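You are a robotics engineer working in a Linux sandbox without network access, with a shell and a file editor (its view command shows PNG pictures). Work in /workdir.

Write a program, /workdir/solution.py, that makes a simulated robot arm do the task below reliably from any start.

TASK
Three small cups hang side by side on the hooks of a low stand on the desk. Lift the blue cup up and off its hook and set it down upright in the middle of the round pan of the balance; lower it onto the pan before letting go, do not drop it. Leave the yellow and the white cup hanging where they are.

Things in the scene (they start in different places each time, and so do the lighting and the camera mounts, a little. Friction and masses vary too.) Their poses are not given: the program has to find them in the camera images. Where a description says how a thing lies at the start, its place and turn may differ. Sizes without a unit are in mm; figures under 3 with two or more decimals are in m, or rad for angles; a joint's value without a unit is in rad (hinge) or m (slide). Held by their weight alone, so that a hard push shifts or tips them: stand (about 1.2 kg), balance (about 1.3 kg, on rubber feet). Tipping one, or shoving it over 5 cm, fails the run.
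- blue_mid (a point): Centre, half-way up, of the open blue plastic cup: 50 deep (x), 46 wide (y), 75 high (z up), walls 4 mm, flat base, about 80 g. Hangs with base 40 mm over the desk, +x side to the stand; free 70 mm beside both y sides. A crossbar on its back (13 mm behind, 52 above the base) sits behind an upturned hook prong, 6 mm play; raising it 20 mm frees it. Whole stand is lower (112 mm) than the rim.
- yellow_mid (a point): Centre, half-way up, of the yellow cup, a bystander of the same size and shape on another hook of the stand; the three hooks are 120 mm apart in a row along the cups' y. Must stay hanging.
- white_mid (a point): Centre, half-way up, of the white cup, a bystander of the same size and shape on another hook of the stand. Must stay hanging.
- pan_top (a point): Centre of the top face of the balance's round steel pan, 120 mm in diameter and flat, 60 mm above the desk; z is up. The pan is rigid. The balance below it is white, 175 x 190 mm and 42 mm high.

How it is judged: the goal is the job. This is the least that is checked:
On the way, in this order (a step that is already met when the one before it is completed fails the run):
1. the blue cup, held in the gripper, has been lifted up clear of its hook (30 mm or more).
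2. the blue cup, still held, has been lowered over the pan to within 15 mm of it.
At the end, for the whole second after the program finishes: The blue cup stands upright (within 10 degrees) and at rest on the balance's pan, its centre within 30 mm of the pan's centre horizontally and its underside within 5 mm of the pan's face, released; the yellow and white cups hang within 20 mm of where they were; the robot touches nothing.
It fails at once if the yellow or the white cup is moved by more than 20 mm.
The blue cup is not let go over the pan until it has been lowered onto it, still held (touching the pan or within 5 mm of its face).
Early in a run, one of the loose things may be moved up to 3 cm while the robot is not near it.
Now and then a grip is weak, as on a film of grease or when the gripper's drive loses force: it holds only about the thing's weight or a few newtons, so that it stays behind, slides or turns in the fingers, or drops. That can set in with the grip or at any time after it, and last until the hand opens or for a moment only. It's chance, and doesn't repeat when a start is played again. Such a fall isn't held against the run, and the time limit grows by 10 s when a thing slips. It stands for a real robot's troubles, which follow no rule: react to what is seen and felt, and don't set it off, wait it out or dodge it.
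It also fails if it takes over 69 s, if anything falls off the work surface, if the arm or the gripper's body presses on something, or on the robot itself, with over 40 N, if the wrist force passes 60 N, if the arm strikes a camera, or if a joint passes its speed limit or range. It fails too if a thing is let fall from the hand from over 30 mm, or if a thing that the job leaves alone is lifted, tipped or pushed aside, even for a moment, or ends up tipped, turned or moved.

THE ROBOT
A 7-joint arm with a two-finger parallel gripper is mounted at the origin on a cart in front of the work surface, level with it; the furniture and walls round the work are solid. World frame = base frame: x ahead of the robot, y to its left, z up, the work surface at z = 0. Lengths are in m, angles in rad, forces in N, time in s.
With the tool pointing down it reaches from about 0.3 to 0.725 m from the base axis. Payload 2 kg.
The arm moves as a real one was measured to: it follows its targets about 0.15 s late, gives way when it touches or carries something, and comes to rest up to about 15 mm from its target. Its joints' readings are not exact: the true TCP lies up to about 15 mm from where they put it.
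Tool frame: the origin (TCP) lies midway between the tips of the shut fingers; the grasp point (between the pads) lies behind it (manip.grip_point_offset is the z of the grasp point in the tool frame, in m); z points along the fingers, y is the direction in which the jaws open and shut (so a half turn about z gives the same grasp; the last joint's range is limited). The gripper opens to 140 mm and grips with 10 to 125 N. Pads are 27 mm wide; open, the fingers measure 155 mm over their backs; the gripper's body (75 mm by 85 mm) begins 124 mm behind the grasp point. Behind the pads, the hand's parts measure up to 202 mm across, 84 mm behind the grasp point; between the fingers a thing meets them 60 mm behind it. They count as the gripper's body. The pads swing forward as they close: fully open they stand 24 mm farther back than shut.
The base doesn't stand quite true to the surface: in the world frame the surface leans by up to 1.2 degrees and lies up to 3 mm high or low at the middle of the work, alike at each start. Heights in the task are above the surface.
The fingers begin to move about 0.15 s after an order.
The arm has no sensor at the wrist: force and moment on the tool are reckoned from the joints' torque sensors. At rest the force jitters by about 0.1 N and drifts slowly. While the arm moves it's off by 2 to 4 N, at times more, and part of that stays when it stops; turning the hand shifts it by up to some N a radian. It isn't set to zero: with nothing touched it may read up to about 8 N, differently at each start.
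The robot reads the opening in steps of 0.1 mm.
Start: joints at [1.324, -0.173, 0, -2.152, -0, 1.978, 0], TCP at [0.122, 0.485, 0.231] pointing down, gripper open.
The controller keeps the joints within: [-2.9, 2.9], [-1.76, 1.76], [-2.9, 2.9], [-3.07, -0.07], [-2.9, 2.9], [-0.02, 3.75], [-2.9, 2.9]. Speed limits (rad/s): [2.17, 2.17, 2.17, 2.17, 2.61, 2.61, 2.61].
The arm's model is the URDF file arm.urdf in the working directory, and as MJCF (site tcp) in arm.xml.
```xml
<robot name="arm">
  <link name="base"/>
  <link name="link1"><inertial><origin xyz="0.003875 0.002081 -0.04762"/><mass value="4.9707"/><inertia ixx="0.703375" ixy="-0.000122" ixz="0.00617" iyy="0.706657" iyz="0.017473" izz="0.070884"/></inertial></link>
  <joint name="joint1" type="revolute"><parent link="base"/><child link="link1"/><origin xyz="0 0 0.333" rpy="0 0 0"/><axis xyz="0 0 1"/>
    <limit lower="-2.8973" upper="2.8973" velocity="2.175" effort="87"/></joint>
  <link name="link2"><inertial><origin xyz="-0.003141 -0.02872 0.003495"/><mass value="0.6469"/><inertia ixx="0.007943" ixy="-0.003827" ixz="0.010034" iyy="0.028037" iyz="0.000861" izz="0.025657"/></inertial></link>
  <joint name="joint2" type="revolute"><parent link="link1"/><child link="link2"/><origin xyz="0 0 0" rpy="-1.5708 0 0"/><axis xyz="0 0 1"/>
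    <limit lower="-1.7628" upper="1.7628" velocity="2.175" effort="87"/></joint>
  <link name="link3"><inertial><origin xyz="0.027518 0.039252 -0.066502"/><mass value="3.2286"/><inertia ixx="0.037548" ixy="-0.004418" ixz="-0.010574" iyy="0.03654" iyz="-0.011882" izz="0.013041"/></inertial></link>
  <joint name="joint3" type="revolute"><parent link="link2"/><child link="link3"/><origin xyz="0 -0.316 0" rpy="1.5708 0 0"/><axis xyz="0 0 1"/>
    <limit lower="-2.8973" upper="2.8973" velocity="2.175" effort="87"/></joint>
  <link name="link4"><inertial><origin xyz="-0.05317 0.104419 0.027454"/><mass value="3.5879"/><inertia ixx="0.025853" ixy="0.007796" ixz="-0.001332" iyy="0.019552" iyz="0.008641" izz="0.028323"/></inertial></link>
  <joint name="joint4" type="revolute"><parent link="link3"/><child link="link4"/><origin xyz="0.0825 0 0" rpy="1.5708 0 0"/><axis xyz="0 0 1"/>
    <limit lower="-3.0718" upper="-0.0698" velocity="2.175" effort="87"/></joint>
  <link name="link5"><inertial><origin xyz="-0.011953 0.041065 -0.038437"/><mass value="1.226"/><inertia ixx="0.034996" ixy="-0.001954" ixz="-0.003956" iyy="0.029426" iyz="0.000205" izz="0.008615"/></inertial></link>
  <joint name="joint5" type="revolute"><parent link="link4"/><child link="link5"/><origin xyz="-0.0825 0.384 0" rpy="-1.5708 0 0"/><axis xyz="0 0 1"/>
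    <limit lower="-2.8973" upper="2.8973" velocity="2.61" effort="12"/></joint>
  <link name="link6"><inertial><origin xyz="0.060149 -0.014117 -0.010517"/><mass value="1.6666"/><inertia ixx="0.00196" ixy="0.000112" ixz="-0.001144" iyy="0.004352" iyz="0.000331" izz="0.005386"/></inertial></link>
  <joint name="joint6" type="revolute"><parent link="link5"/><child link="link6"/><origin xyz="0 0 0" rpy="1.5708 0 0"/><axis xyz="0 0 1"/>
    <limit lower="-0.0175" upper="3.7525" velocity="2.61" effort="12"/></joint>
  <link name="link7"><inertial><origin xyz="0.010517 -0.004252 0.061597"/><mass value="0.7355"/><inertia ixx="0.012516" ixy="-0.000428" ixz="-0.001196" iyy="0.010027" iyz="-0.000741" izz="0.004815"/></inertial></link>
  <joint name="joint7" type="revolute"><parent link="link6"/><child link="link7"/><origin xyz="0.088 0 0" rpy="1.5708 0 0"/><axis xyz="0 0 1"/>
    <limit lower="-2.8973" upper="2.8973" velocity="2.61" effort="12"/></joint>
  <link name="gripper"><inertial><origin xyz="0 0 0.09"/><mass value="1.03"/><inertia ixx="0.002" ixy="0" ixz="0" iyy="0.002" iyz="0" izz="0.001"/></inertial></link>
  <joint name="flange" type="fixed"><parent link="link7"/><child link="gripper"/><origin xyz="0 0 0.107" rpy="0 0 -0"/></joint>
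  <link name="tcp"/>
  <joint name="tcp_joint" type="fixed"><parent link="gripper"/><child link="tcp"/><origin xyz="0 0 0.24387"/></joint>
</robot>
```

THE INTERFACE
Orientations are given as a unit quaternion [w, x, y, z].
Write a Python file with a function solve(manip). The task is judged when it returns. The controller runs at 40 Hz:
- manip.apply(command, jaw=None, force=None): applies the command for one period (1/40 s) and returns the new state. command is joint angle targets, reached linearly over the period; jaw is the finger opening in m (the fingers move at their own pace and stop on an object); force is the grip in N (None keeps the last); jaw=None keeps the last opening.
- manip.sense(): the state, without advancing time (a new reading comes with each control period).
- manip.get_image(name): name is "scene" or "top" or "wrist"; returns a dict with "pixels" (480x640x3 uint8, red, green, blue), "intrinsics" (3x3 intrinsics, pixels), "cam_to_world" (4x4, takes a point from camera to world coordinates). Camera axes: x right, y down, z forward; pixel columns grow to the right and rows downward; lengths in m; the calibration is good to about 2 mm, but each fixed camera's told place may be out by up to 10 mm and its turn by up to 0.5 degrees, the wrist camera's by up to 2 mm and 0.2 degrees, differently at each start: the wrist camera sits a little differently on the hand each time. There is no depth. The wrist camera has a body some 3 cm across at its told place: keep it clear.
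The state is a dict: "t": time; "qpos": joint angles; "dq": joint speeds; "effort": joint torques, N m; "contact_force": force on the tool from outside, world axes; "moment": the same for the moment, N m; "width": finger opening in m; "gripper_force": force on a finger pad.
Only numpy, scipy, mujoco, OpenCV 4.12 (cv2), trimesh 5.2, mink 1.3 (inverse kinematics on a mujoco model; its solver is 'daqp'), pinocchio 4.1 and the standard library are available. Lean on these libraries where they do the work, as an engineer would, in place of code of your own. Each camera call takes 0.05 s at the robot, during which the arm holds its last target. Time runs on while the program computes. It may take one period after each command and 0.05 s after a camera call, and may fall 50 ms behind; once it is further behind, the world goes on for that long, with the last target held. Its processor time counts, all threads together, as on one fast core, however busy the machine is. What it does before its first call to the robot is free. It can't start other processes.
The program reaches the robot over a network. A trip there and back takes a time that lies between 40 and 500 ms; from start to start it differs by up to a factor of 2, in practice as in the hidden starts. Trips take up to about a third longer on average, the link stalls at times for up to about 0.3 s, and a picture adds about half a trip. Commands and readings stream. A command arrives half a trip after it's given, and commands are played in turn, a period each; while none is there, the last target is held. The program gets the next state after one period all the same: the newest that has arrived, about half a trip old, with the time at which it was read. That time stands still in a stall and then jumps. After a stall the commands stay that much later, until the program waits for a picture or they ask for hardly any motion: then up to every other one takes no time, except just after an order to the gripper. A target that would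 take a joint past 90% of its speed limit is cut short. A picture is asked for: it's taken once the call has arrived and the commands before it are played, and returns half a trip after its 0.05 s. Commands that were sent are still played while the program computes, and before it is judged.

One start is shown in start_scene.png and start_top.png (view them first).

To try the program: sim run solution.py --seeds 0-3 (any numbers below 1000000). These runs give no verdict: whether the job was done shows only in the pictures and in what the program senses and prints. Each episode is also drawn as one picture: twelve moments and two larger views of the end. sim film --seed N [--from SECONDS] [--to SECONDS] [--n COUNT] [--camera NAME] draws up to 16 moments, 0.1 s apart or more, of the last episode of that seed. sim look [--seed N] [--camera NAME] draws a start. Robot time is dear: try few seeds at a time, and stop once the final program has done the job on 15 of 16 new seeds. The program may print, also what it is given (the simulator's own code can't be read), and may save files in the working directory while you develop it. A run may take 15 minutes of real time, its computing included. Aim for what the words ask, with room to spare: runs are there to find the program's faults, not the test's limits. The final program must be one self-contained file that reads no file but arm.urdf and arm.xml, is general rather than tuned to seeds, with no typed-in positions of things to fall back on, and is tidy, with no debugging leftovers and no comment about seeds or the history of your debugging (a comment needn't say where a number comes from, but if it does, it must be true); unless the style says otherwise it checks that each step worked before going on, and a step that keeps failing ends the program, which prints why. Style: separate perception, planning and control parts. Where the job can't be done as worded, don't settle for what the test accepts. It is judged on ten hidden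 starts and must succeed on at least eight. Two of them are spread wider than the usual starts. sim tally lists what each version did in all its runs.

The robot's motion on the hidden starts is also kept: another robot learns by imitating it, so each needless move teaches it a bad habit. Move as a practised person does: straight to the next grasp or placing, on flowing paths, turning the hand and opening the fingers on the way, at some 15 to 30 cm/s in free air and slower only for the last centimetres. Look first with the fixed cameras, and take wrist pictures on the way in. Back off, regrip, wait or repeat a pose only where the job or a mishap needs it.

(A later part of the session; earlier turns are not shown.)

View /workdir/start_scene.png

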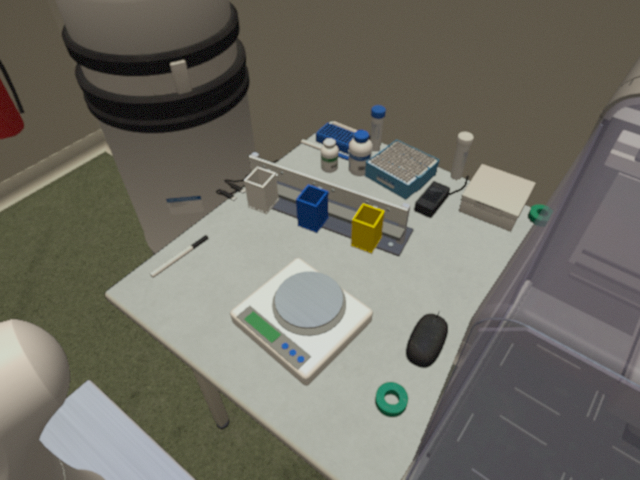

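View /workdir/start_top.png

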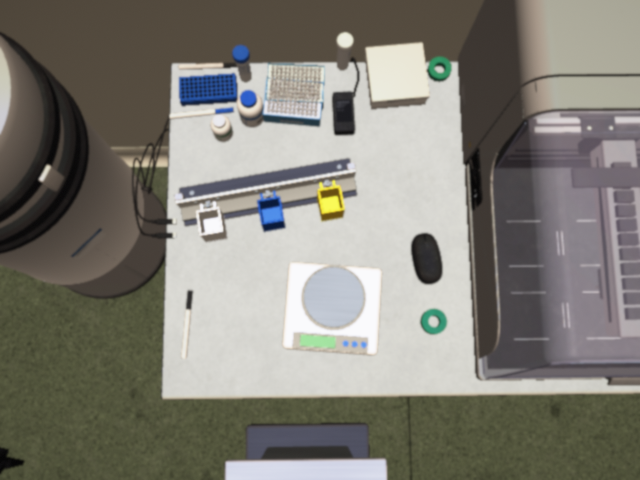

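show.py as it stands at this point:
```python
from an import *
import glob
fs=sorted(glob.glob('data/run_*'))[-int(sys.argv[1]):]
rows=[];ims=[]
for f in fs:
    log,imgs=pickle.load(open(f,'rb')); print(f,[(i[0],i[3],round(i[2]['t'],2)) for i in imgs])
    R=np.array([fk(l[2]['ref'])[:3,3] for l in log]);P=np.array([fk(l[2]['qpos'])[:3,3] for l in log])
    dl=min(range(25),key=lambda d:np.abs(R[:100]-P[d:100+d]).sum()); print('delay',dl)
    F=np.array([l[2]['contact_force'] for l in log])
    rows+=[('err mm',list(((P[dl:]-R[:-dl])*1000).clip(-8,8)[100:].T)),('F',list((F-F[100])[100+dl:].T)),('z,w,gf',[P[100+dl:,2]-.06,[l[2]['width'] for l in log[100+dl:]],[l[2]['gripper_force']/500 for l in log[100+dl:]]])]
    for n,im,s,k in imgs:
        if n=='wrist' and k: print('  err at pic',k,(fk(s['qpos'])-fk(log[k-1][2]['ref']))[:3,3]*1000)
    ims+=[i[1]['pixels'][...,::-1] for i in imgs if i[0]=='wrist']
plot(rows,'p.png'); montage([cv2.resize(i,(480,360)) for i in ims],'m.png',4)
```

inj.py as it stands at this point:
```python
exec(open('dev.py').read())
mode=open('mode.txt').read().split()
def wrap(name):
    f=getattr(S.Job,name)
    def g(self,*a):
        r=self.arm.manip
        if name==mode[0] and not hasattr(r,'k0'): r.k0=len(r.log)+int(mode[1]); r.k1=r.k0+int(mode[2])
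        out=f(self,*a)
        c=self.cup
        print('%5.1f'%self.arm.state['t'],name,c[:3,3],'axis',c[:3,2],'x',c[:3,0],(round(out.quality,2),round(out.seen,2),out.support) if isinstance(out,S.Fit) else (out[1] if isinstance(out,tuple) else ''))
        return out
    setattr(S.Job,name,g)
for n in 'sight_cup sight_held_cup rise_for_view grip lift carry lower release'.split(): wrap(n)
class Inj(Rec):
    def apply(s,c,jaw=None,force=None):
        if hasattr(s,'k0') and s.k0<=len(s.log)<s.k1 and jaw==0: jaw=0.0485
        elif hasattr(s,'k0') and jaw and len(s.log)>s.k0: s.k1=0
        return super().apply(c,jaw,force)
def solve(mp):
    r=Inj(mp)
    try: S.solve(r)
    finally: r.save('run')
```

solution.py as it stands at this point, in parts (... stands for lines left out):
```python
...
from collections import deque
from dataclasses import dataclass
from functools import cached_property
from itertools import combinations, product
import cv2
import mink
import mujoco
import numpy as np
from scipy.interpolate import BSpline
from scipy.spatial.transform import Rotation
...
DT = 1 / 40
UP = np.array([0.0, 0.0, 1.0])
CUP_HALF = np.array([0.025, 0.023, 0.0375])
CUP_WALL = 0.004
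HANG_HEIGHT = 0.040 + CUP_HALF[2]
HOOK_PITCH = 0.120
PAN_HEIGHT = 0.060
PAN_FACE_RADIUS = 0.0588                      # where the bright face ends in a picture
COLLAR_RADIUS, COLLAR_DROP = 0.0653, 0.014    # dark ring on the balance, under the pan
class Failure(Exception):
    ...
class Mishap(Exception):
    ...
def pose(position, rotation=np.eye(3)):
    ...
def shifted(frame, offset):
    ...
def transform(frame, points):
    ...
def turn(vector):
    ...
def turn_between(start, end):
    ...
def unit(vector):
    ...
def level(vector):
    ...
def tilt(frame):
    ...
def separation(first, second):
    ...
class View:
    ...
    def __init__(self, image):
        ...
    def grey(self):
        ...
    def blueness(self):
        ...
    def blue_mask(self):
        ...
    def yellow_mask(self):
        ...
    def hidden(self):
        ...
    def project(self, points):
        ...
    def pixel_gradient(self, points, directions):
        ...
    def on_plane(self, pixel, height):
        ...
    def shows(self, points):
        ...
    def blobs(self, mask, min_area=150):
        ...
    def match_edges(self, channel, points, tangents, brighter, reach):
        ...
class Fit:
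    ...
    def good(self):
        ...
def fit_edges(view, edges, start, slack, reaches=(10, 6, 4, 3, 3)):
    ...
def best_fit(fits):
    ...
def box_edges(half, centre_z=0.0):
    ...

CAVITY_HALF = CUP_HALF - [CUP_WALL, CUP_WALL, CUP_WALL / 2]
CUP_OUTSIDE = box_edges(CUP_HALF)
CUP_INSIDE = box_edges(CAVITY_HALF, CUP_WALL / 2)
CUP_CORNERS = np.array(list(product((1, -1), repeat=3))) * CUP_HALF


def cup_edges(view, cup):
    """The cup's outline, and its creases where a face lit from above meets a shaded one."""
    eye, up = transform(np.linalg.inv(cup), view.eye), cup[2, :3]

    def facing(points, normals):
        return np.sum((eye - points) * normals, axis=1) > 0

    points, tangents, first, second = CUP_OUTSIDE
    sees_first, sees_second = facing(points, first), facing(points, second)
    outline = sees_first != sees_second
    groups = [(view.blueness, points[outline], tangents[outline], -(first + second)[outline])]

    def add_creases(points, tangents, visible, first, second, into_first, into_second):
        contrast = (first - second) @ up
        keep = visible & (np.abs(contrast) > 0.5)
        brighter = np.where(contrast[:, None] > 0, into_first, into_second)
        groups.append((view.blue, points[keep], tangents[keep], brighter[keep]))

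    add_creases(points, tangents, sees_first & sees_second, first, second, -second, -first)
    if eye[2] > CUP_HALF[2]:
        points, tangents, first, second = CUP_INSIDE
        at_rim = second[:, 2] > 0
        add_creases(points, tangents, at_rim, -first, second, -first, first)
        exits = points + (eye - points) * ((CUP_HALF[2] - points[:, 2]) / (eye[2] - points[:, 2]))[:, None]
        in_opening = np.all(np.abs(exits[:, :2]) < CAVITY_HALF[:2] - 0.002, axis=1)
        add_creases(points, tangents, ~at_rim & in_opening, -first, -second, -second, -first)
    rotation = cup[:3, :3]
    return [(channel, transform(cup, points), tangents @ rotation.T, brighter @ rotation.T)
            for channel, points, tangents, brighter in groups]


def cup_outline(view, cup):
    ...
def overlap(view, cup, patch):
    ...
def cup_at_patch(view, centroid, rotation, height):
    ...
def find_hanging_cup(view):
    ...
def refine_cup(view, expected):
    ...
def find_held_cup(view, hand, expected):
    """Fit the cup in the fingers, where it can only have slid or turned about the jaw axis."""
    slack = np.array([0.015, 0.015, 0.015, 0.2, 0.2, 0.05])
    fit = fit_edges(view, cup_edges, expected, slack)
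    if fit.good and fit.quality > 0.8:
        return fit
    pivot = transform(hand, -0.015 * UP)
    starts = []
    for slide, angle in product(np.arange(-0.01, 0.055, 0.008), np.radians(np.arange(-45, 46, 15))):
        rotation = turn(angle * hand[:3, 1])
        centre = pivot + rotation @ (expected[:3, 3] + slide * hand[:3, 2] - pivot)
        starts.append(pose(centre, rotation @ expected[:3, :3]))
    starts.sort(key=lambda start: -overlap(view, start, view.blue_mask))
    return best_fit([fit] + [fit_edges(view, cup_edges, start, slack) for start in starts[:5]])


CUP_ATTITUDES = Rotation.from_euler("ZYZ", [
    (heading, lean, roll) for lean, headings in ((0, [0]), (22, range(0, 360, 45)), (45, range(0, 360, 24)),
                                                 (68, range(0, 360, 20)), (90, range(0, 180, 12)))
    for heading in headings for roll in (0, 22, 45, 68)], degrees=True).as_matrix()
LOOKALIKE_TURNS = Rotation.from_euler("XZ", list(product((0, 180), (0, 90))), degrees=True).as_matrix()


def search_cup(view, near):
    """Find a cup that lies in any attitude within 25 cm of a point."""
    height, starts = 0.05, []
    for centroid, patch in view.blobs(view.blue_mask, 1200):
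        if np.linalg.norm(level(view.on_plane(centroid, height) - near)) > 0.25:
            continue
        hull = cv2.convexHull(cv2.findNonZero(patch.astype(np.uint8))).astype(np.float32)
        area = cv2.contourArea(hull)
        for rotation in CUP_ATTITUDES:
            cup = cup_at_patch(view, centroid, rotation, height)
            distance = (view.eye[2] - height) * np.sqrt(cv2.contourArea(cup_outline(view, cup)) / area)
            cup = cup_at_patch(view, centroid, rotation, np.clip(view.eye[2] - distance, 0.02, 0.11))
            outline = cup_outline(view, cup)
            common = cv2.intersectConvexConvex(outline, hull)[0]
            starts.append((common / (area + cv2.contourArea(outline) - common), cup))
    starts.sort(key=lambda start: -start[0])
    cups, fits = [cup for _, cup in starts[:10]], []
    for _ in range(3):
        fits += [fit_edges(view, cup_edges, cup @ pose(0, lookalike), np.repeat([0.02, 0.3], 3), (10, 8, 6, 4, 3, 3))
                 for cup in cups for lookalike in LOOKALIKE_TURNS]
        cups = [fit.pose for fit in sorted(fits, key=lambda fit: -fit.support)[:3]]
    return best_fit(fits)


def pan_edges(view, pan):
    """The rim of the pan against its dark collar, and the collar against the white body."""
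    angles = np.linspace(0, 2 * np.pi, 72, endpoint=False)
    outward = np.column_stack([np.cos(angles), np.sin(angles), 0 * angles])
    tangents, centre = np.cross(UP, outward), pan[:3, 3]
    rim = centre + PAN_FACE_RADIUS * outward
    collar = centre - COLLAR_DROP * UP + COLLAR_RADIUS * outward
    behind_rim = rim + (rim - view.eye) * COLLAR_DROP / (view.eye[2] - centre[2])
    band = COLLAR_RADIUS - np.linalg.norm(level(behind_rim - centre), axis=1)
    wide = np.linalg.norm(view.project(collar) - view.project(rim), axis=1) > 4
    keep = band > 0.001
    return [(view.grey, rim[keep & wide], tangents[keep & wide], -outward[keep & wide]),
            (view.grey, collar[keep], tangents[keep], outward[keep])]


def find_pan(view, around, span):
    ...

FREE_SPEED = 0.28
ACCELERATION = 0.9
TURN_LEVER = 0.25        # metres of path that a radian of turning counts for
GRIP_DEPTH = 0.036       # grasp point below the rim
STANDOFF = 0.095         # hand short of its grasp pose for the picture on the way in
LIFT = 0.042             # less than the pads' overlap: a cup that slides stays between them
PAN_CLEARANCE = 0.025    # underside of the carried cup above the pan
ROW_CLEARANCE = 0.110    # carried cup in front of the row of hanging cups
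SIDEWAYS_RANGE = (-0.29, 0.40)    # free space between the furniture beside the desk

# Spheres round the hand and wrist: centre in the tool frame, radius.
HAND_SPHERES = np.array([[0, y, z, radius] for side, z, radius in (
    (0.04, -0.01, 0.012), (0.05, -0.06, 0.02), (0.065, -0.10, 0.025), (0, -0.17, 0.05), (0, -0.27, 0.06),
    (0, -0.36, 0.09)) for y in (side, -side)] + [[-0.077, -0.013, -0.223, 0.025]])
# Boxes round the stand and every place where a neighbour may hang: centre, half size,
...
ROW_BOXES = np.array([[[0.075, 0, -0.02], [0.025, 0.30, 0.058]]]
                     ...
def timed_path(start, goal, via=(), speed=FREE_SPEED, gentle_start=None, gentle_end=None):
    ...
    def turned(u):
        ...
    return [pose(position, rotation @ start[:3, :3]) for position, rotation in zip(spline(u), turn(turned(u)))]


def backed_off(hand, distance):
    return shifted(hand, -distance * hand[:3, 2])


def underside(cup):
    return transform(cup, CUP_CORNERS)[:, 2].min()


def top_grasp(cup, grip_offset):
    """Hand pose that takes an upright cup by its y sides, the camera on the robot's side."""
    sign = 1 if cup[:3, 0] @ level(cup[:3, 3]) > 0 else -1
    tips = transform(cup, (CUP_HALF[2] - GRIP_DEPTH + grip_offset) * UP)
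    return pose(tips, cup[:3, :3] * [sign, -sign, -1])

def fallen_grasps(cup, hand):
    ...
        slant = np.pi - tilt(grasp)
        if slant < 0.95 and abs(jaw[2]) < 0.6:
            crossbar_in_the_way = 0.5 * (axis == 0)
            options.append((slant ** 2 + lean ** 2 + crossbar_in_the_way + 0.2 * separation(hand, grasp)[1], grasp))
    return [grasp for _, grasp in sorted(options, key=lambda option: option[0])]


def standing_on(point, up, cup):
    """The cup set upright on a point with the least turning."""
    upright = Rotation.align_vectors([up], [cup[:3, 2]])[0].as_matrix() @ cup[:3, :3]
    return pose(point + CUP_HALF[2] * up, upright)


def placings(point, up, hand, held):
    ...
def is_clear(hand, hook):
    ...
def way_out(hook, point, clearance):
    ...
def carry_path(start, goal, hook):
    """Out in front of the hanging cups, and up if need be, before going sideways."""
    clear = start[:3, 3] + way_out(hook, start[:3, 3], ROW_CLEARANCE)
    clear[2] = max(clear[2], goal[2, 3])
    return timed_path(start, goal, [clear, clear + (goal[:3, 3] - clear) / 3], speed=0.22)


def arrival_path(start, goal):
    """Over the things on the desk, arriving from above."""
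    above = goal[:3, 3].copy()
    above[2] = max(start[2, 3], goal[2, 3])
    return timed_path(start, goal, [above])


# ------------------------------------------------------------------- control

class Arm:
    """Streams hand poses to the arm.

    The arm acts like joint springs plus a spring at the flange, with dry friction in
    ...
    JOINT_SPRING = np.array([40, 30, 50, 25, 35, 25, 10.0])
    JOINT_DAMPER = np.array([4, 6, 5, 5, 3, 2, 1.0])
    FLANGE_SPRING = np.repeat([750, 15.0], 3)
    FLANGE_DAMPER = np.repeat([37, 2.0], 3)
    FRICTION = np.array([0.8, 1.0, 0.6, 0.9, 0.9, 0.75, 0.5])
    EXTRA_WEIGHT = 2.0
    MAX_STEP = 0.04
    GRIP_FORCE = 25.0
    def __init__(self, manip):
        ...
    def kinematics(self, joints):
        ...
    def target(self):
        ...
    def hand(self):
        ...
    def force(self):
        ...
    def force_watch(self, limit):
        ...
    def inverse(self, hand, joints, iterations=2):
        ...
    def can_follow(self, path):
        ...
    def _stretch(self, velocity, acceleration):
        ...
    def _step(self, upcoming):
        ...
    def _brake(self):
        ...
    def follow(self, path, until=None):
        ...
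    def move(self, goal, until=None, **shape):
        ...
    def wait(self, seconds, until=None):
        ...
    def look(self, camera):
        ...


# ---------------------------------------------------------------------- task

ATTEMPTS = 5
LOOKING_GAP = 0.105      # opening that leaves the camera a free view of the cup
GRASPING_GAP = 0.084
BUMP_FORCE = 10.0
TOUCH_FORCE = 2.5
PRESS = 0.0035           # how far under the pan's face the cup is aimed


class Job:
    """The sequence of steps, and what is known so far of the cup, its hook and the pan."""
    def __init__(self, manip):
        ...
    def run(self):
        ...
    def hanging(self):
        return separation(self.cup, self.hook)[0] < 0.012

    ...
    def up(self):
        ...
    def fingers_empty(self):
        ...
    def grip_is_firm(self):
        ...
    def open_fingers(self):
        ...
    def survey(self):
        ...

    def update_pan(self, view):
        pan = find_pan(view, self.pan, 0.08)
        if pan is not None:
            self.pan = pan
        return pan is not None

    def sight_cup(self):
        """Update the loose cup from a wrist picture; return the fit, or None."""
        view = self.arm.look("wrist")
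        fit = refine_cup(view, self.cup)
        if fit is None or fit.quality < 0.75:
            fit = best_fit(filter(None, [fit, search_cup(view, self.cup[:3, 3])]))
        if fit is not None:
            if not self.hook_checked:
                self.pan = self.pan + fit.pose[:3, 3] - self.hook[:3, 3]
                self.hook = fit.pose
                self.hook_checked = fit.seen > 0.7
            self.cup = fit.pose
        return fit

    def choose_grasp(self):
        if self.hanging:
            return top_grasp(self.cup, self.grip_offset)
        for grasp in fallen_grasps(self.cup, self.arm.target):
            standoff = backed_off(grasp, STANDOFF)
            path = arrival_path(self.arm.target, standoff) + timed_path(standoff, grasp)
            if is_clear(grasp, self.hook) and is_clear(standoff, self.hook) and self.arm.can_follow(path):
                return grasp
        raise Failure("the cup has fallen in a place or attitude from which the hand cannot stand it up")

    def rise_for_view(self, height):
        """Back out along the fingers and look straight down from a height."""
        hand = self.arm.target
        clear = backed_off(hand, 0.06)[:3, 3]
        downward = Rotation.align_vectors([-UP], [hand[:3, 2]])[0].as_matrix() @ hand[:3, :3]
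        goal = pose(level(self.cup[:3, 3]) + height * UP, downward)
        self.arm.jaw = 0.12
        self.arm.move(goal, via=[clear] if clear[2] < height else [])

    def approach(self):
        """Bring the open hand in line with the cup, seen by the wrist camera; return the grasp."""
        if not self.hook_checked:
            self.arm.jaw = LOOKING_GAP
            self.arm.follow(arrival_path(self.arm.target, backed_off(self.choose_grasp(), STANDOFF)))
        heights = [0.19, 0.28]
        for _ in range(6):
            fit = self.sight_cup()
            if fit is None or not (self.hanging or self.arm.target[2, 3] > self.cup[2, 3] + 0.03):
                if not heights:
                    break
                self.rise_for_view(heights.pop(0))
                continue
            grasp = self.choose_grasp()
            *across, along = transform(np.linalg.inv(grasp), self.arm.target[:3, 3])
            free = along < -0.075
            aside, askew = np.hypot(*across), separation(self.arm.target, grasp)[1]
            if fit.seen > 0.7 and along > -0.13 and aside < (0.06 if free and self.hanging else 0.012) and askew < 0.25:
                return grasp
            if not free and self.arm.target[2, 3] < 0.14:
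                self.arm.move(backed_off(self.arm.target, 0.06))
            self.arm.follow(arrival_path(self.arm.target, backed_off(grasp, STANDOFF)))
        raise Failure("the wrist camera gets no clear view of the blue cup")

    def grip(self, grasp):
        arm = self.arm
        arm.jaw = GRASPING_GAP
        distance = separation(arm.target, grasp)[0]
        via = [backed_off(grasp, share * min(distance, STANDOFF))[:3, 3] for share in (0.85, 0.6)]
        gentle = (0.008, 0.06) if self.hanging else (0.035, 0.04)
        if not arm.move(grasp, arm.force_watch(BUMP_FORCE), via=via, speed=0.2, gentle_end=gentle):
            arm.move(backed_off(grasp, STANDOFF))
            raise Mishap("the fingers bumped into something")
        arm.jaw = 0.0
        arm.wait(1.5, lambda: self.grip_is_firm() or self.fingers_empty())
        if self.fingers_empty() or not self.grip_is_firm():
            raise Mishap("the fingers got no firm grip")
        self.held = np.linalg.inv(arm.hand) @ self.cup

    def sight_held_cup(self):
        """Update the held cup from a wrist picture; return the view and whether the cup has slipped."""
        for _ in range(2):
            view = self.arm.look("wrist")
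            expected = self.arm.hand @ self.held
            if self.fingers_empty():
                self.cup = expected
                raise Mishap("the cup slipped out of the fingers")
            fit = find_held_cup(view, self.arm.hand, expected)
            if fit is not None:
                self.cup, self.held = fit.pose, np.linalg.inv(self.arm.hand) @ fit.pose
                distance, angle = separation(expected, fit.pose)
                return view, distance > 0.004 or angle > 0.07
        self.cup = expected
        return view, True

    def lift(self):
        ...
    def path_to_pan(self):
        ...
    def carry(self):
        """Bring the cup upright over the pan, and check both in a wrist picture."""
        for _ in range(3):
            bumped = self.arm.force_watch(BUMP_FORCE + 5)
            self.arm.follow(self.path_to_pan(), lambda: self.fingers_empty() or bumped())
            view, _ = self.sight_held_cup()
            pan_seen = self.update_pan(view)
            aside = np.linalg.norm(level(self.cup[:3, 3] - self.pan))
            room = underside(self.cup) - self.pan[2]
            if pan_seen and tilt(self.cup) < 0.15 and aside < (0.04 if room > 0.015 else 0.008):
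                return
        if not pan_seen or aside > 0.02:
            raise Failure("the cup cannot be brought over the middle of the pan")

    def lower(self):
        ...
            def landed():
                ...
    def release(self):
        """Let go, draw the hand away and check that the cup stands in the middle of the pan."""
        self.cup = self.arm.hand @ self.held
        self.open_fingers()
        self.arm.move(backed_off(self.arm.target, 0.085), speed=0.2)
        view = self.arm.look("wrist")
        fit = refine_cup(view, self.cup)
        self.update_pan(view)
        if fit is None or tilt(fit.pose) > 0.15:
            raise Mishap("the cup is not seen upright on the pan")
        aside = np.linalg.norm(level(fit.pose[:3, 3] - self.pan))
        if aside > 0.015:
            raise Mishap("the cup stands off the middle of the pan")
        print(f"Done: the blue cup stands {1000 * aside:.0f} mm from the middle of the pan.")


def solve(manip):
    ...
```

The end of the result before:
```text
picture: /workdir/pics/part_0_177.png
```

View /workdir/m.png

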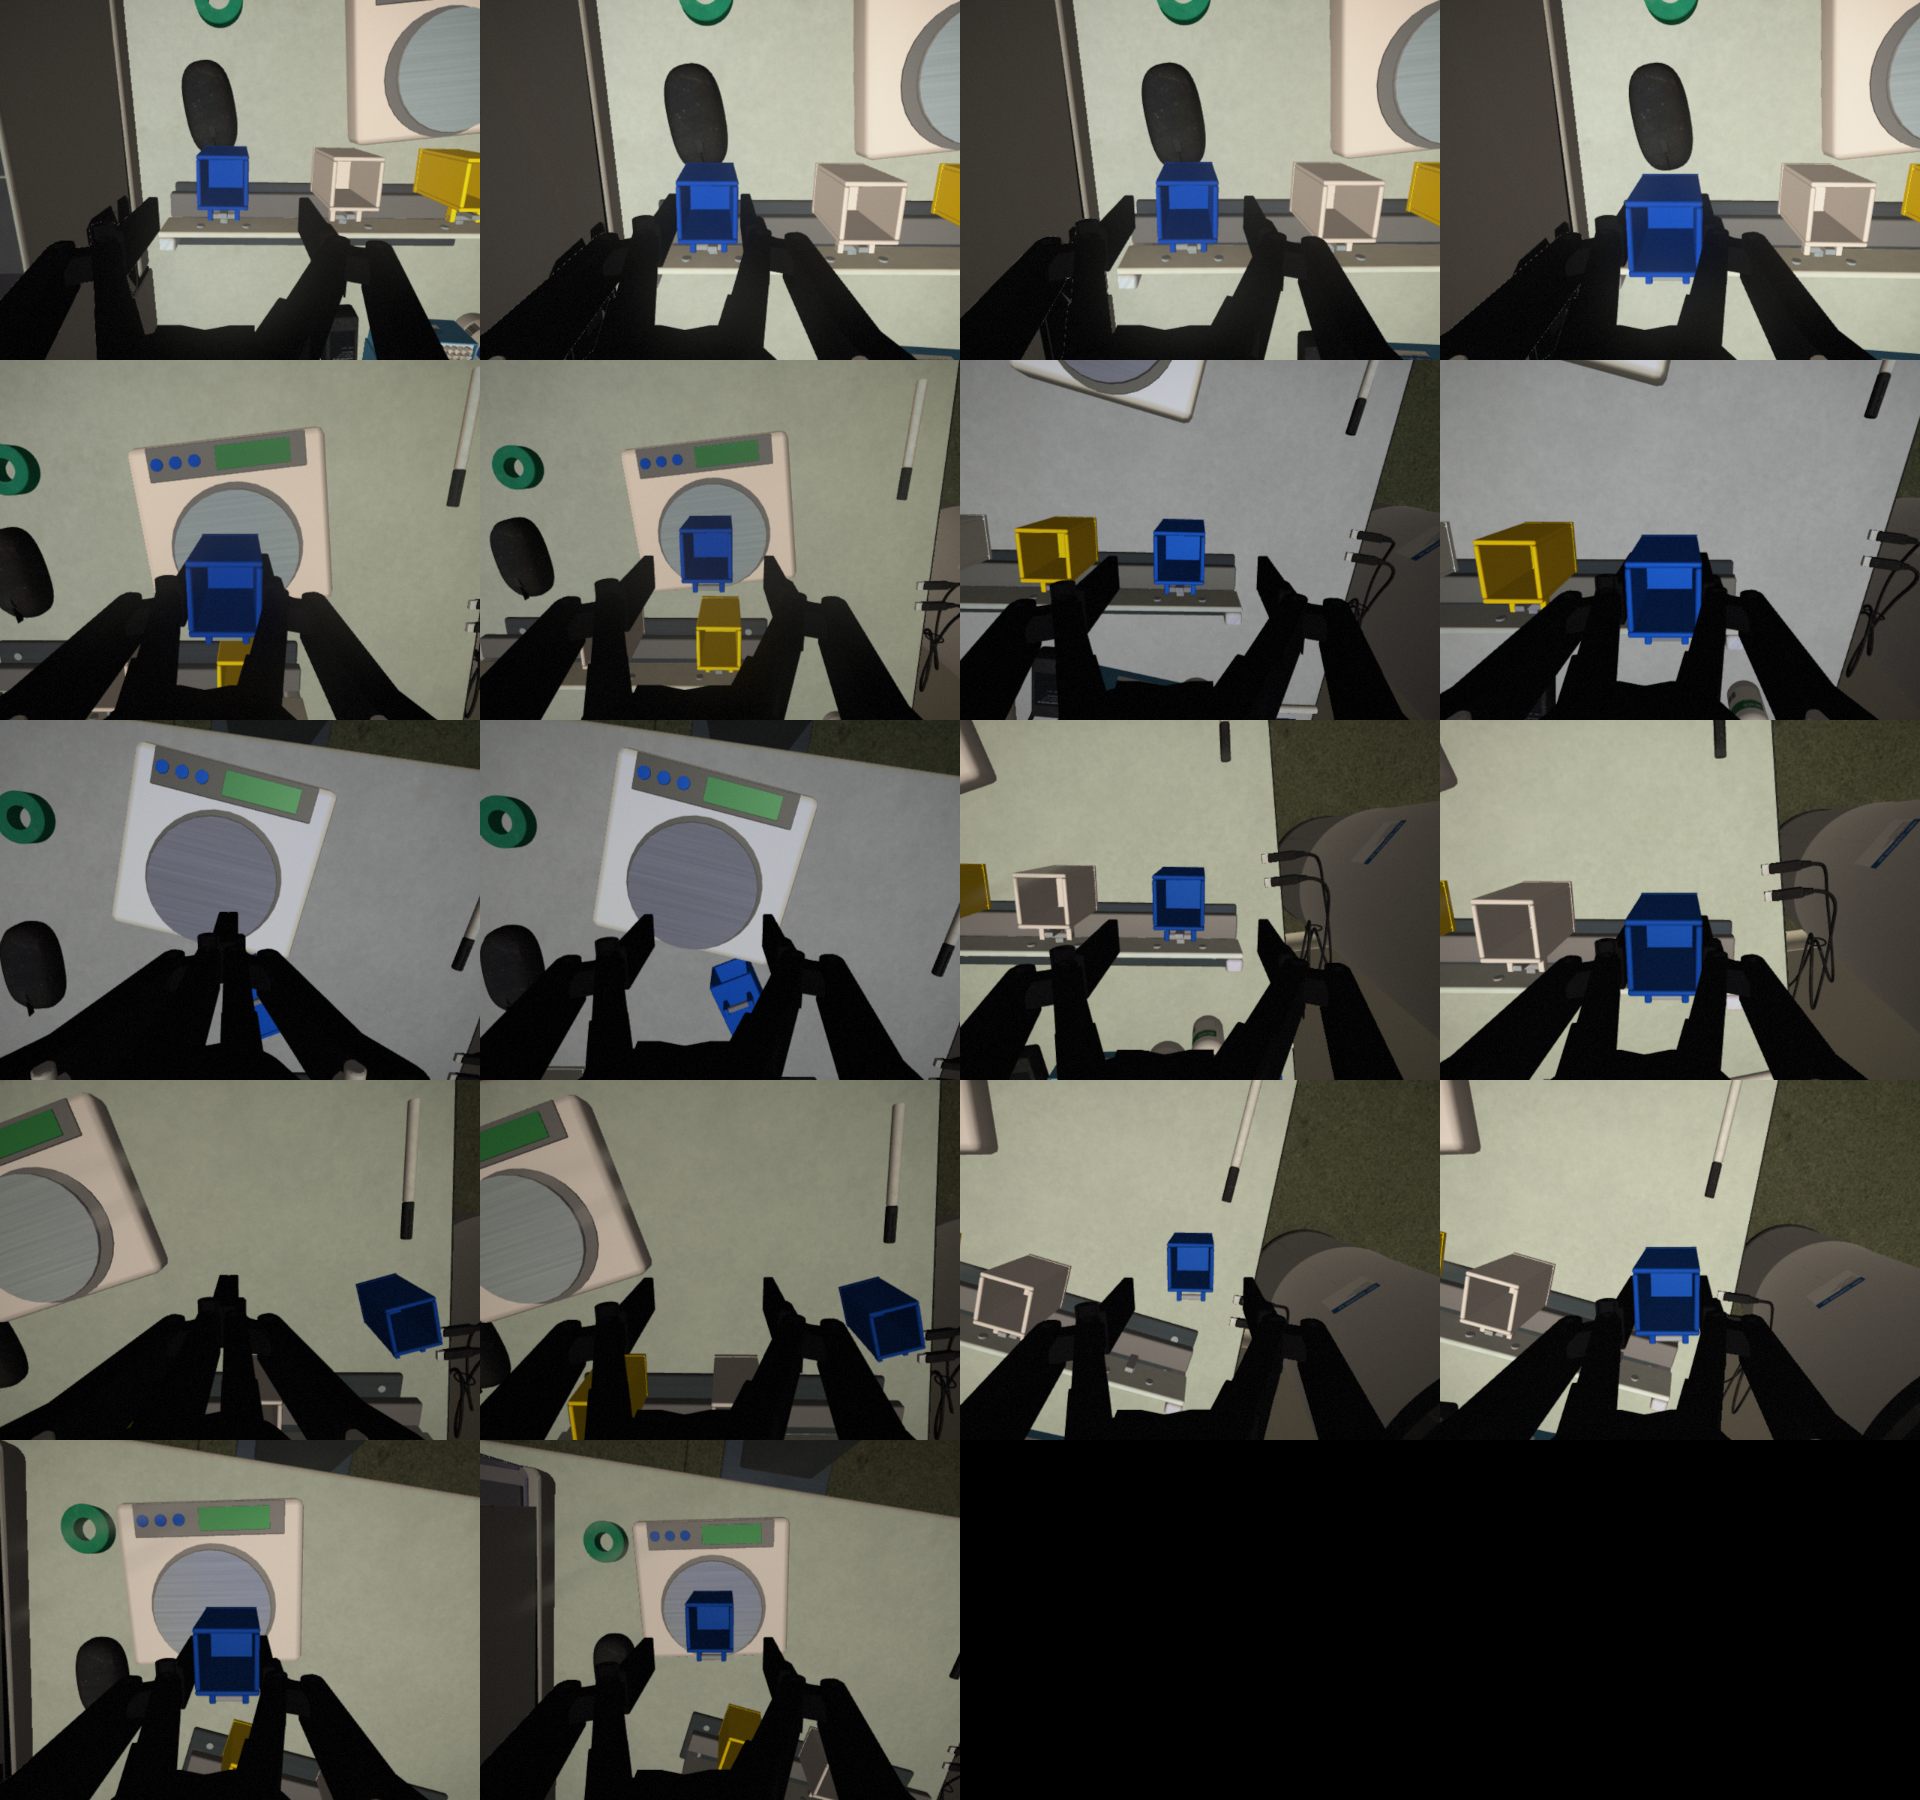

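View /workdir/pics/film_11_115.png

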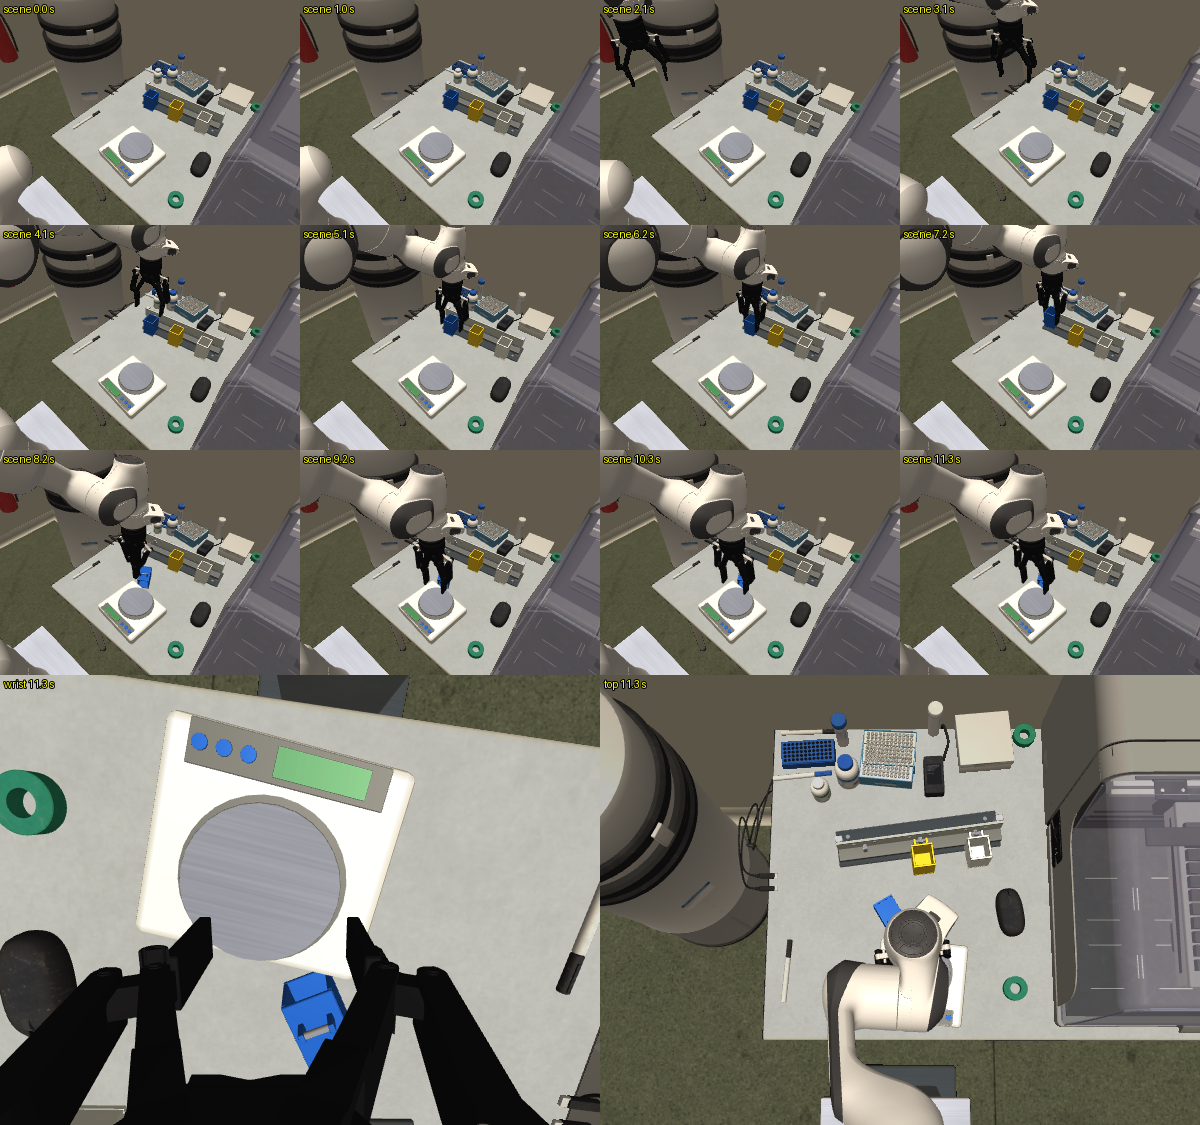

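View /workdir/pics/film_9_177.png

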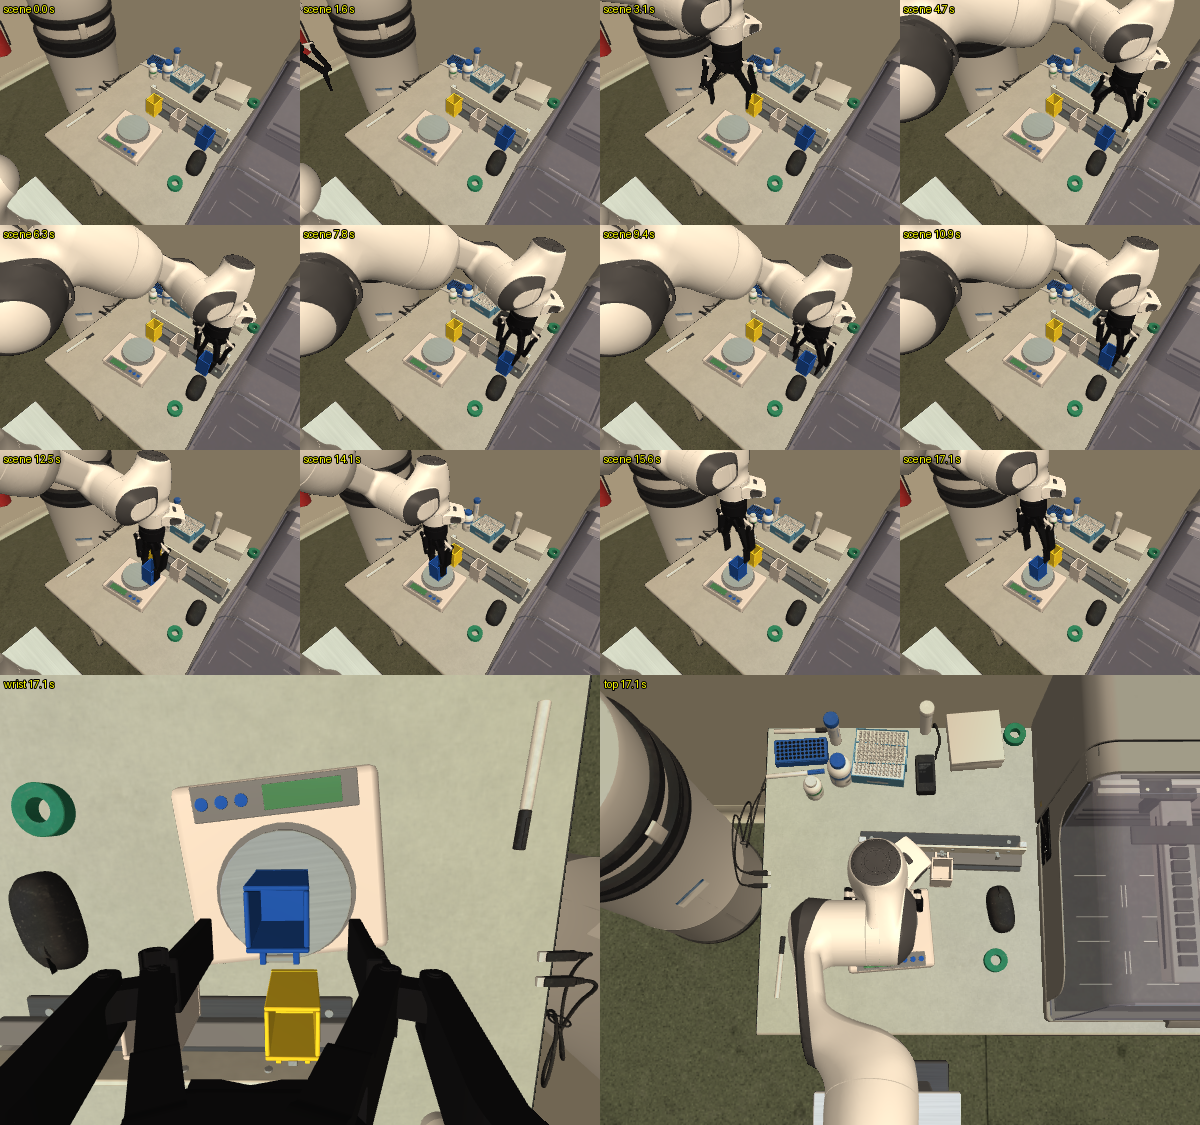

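```bash
cd /workdir; python - <<'E'
p='parts/1_perc.py'; s=open(p).read()
a=s.index("def search_cup"); b=s.index("def pan_edges")
s=s[:a]+'''FALLEN_HEIGHT = 0.05


def blue_patches_near(view, point):
    """(place, centroid, mask) of the cup-sized blue patches within 25 cm of a point, nearest first."""
    patches = [(view.on_plane(centroid, FALLEN_HEIGHT), centroid, patch)
               for centroid, patch in view.blobs(view.blue_mask, 600)]
    distances = [np.linalg.norm(level(place - point)) for place, _, _ in patches]
    return [patches[i] for i in np.argsort(distances) if distances[i] < 0.25]


def search_cup(view, near, desk_height):
    """Find a cup in any attitude near a point: match silhouettes first, then fit the edges."""
    starts = []
    for _, centroid, patch in blue_patches_near(view, near)[:3]:
        hull = cv2.convexHull(cv2.findNonZero(patch.astype(np.uint8))).astype(np.float32)
        area = cv2.contourArea(hull)
        for rotation in CUP_ATTITUDES:
            outline = cup_outline(view, cup_at_patch(view, centroid, rotation, FALLEN_HEIGHT))
            distance = (view.eye[2] - FALLEN_HEIGHT) * np.sqrt(cv2.contourArea(outline) / area)
            lowest = desk_height + np.abs(rotation[2]) @ CUP_HALF
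            cup = cup_at_patch(view, centroid, rotation, np.clip(view.eye[2] - distance, lowest, lowest + PAN_HEIGHT))
            outline = cup_outline(view, cup)
            common = cv2.intersectConvexConvex(outline, hull)[0]
            starts.append((common / (area + cv2.contourArea(outline) - common), cup))
    starts.sort(key=lambda start: -start[0])
    cups, fits = [cup for _, cup in starts[:12]], []
    for _ in range(3):
        fits += [fit_edges(view, cup_edges, cup @ pose(0, lookalike), np.repeat([0.02, 0.3], 3), (10, 8, 6, 4, 3, 3))
                 for cup in cups for lookalike in LOOKALIKE_TURNS]
        fits = [fit for fit in fits if -0.012 < underside(fit.pose) - desk_height < PAN_HEIGHT + 0.015]
        cups = [fit.pose for fit in sorted(fits, key=lambda fit: -fit.support)[:3]]
    return best_fit(fits)


'''.lstrip()+s[b:]
s=s.replace("degrees=True).as_matrix()\n\n\nFALLEN","degrees=True).as_matrix()\nFALLEN")
s=s.replace('''def cup_edges(''','''def underside(cup):
    return transform(cup, CUP_CORNERS)[:, 2].min()


def cup_edges(''')
open(p,'w').write(s)
p='parts/2_plan.py'; s=open(p).read()
s=s.replace('''def underside(cup):
    return transform(cup, CUP_CORNERS)[:, 2].min()


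''','').replace("(-0.29, 0.40)","(-0.32, 0.40)")
open(p,'w').write(s)

p='parts/4_task.py'; s=open(p).read()
a=s.index("    def sight_cup"); b=s.index("    def grip(self")
s=s[:a]+'''    def sight_cup(self):
        """Update the loose cup from a wrist picture; return whether it was seen well enough to grasp."""
        view = self.arm.look("wrist")
        fit = refine_cup(view, self.cup)
        if not self.hook_checked:
            if fit is not None:
                self.pan = self.pan + fit.pose[:3, 3] - self.hook[:3, 3]
                self.cup = self.hook = fit.pose
                self.hook_checked = fit.seen > 0.7
            return self.hook_checked
        if fit is None or fit.quality < 0.75 or separation(fit.pose, self.hook)[0] > ON_HOOK:
            desk = self.hook[2, 3] - HANG_HEIGHT - self.up @ level(self.cup[:3, 3] - self.hook[:3, 3])
            fit = best_fit(filter(None, [fit, search_cup(view, self.cup[:3, 3], desk)]))
        if fit is not None and fit.seen > 0.75 and fit.quality > 0.7:
            self.cup = fit.pose
            return True
        patches = blue_patches_near(view, self.cup[:3, 3])
        if patches:
            self.cup = pose(patches[0][0], self.cup[:3, :3])
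        return False

    def choose_grasp(self):
        """The best grasp that the hand can reach, or None."""
        if self.hanging:
            return top_grasp(self.cup, self.grip_offset)
        for grasp in fallen_grasps(self.cup, self.arm.target):
            standoff = backed_off(grasp, STANDOFF)
            if (is_clear(grasp, self.hook) and is_clear(standoff, self.hook)
                    and self.arm.can_follow(arrival_path(self.arm.target, standoff) + timed_path(standoff, grasp))):
                return grasp
        return None

    def approach(self):
        """Bring the open hand in line with the cup, as the wrist camera sees it; return the grasp."""
        arm = self.arm
        if not self.hook_checked:
            arm.jaw = LOOKING_GAP
            arm.follow(arrival_path(arm.target, backed_off(self.choose_grasp(), STANDOFF)))
        viewpoints = [(0.0, 0.0, 0.17), (-0.04, 0.04, 0.20), (0.03, -0.04, 0.27)]    # from the cup, on the desk
        for _ in range(7):
            seen = self.sight_cup()
            grasp = self.choose_grasp() if seen else None
            if grasp is None:
                if not viewpoints:
                    break
                arm.jaw = LOOKING_GAP
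                arm.follow(arrival_path(arm.target, overlooking(level(self.cup[:3, 3]) + viewpoints.pop(0), arm.target)))
            elif in_line(arm.target, grasp, 0.06 if self.hanging else 0.015):
                return grasp
            else:
                arm.follow(arrival_path(arm.target, backed_off(grasp, STANDOFF)))
        raise Failure("the cup lies in a place or attitude from which the hand cannot stand it up" if seen
                      else "the wrist camera gets no clear view of the blue cup")

'''+s[b:]
s=s.replace("[0] < 0.012\n","[0] < ON_HOOK\n").replace("BUMP_FORCE = 10.0","ON_HOOK = 0.012          # a cup this near to where it hung still hangs\nBUMP_FORCE = 10.0")
s=s.replace('''            self.arm.follow(self.path_to_pan(), lambda: self.fingers_empty() or bumped())
''','''            self.arm.follow(self.path_to_pan(), lambda: self.fingers_empty() or bumped())
''')
s=s.replace('''        for _ in range(2):
            view = self.arm.look("wrist")
            expected = self.arm.hand @ self.held
            if self.fingers_empty():
                self.cup = expected
                raise Mishap("the cup slipped out of the fingers")
''','''        for _ in range(2):
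            self.check_held()
            view = self.arm.look("wrist")
            self.check_held()
            expected = self.cup
''').replace('''        self.cup = expected
        return view, True''','''        return view, True''')
s=s.replace('''    def sight_held_cup(''','''    def check_held(self):
        self.cup = self.arm.hand @ self.held
        if self.fingers_empty():
            raise Mishap("the cup slipped out of the fingers")

    def sight_held_cup(''')
s=s.replace('''        self.cup = self.arm.hand @ self.held
        self.open_fingers()''','''        self.check_held()
        self.open_fingers()''')
open(p,'w').write(s)

p='parts/2_plan.py'; s=open(p).read()
a=s.index("def arrival_path")
s=s[:a]+'''def arrival_path(start, goal):
    """Over the things on the desk, arriving from above; a hand that is low draws back first."""
    via = [backed_off(start, 0.06)[:3, 3]] * 2 if start[2, 3] < SAFE_HEIGHT else []
    height = max(point[2] for point in [start[:3, 3], goal[:3, 3], SAFE_HEIGHT * UP, *via])
    return timed_path(start, goal, via + [level(goal[:3, 3]) + height * UP])


'''
s=s.replace("PAN_CLEARANCE =","SAFE_HEIGHT = 0.140      # fingertips clear of everything on the way\nPAN_CLEARANCE =")
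s=s.replace('''def standing_on(''','''def in_line(hand, grasp, reach):
    """Whether the hand can go straight in; from the standoff it may still be reach to one side."""
    *across, along = transform(np.linalg.inv(grasp), hand[:3, 3])
    allowed = reach if along < -0.75 * STANDOFF else 0.010
    return along > -1.4 * STANDOFF and np.hypot(*across) < allowed and separation(hand, grasp)[1] < 0.25


def overlooking(point, hand):
    """The hand at a point, turned to point straight down."""
    return pose(point, Rotation.align_vectors([-UP], [hand[:3, 2]])[0].as_matrix() @ hand[:3, :3])


def standing_on(''')
open(p,'w').write(s)
E
cat parts/*.py > solution.py; sed -i 's/rise_for_view //' inj.py; sed -i "s/(out\[1\] if isinstance(out,tuple) else '')/(out[1] if isinstance(out,tuple) else out)/" inj.py;  sim run inj.py --seeds 115; python show.py 1 > /dev/null
```

View /workdir/m.png

```text
seed 115: ran (30.83 s, 2.48 s of it while the program computed)
  peaks (forces smoothed over 0.04 s; joint_speed as a share of its limit): {'wrist_N': 9.07, 'joint_speed': 0.69}
  printed:
      4.0 sight_cup [0.6413 0.0467 0.0826] axis [-0.0208  0.024   0.9995] x [0.9933 0.1141 0.0179] True
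      5.7 grip [0.6413 0.0467 0.0826] axis [-0.0208  0.024   0.9995] x [0.9933 0.1141 0.0179] None
      6.8 sight_held_cup [0.6438 0.048  0.1248] axis [-0.0302  0.0248  0.9992] x [0.9928 0.1164 0.0271] False
      6.8 lift [0.6438 0.048  0.1248] axis [-0.0302  0.0248  0.9992] x [0.9928 0.1164 0.0271] None
    Grasping afresh: the cup slipped out of the fingers.
      9.2 sight_cup [ 0.52   -0.0121  0.05  ] axis [-0.0201  0.0251  0.9995] x [0.9935 0.1128 0.0171] False
     11.0 sight_cup [ 0.5434 -0.0033  0.023 ] axis [-0.8733 -0.4869  0.015 ] x [ 0.0066 -0.0427 -0.9991] True
     14.9 sight_cup [0.5486 0.0119 0.0268] axis [0.8691 0.4939 0.0269] x [ 0.0514 -0.036  -0.998 ] True
     17.3 sight_cup [ 0.542  -0.0065  0.0224] axis [ 0.8733  0.4778 -0.0956] x [-0.0469 -0.1128 -0.9925] True
     21.7 sight_cup [ 0.5388 -0.008   0.0288] axis [-0.8476 -0.4662  0.2535] x [-0.2072 -0.1491 -0.9669] True
     26.1 sight_cup [0.5437 0.0045 0.0268] axis [-0.8669 -0.4942  0.0655] x [-0.0384 -0.0648 -0.9972] True
     27.9 sight_cup [0.5411 0.0032 0.0279] axis [-0.8537 -0.4881  0.1815] x [-0.1651 -0.0768 -0.9833] True
    Stopped: the cup lies in a place or attitude from which the hand cannot stand it up.
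    saved data/run_17992207882.pkl
seed 115 drawn, picture: /workdir/pics/film_12_115.png
1 run
```

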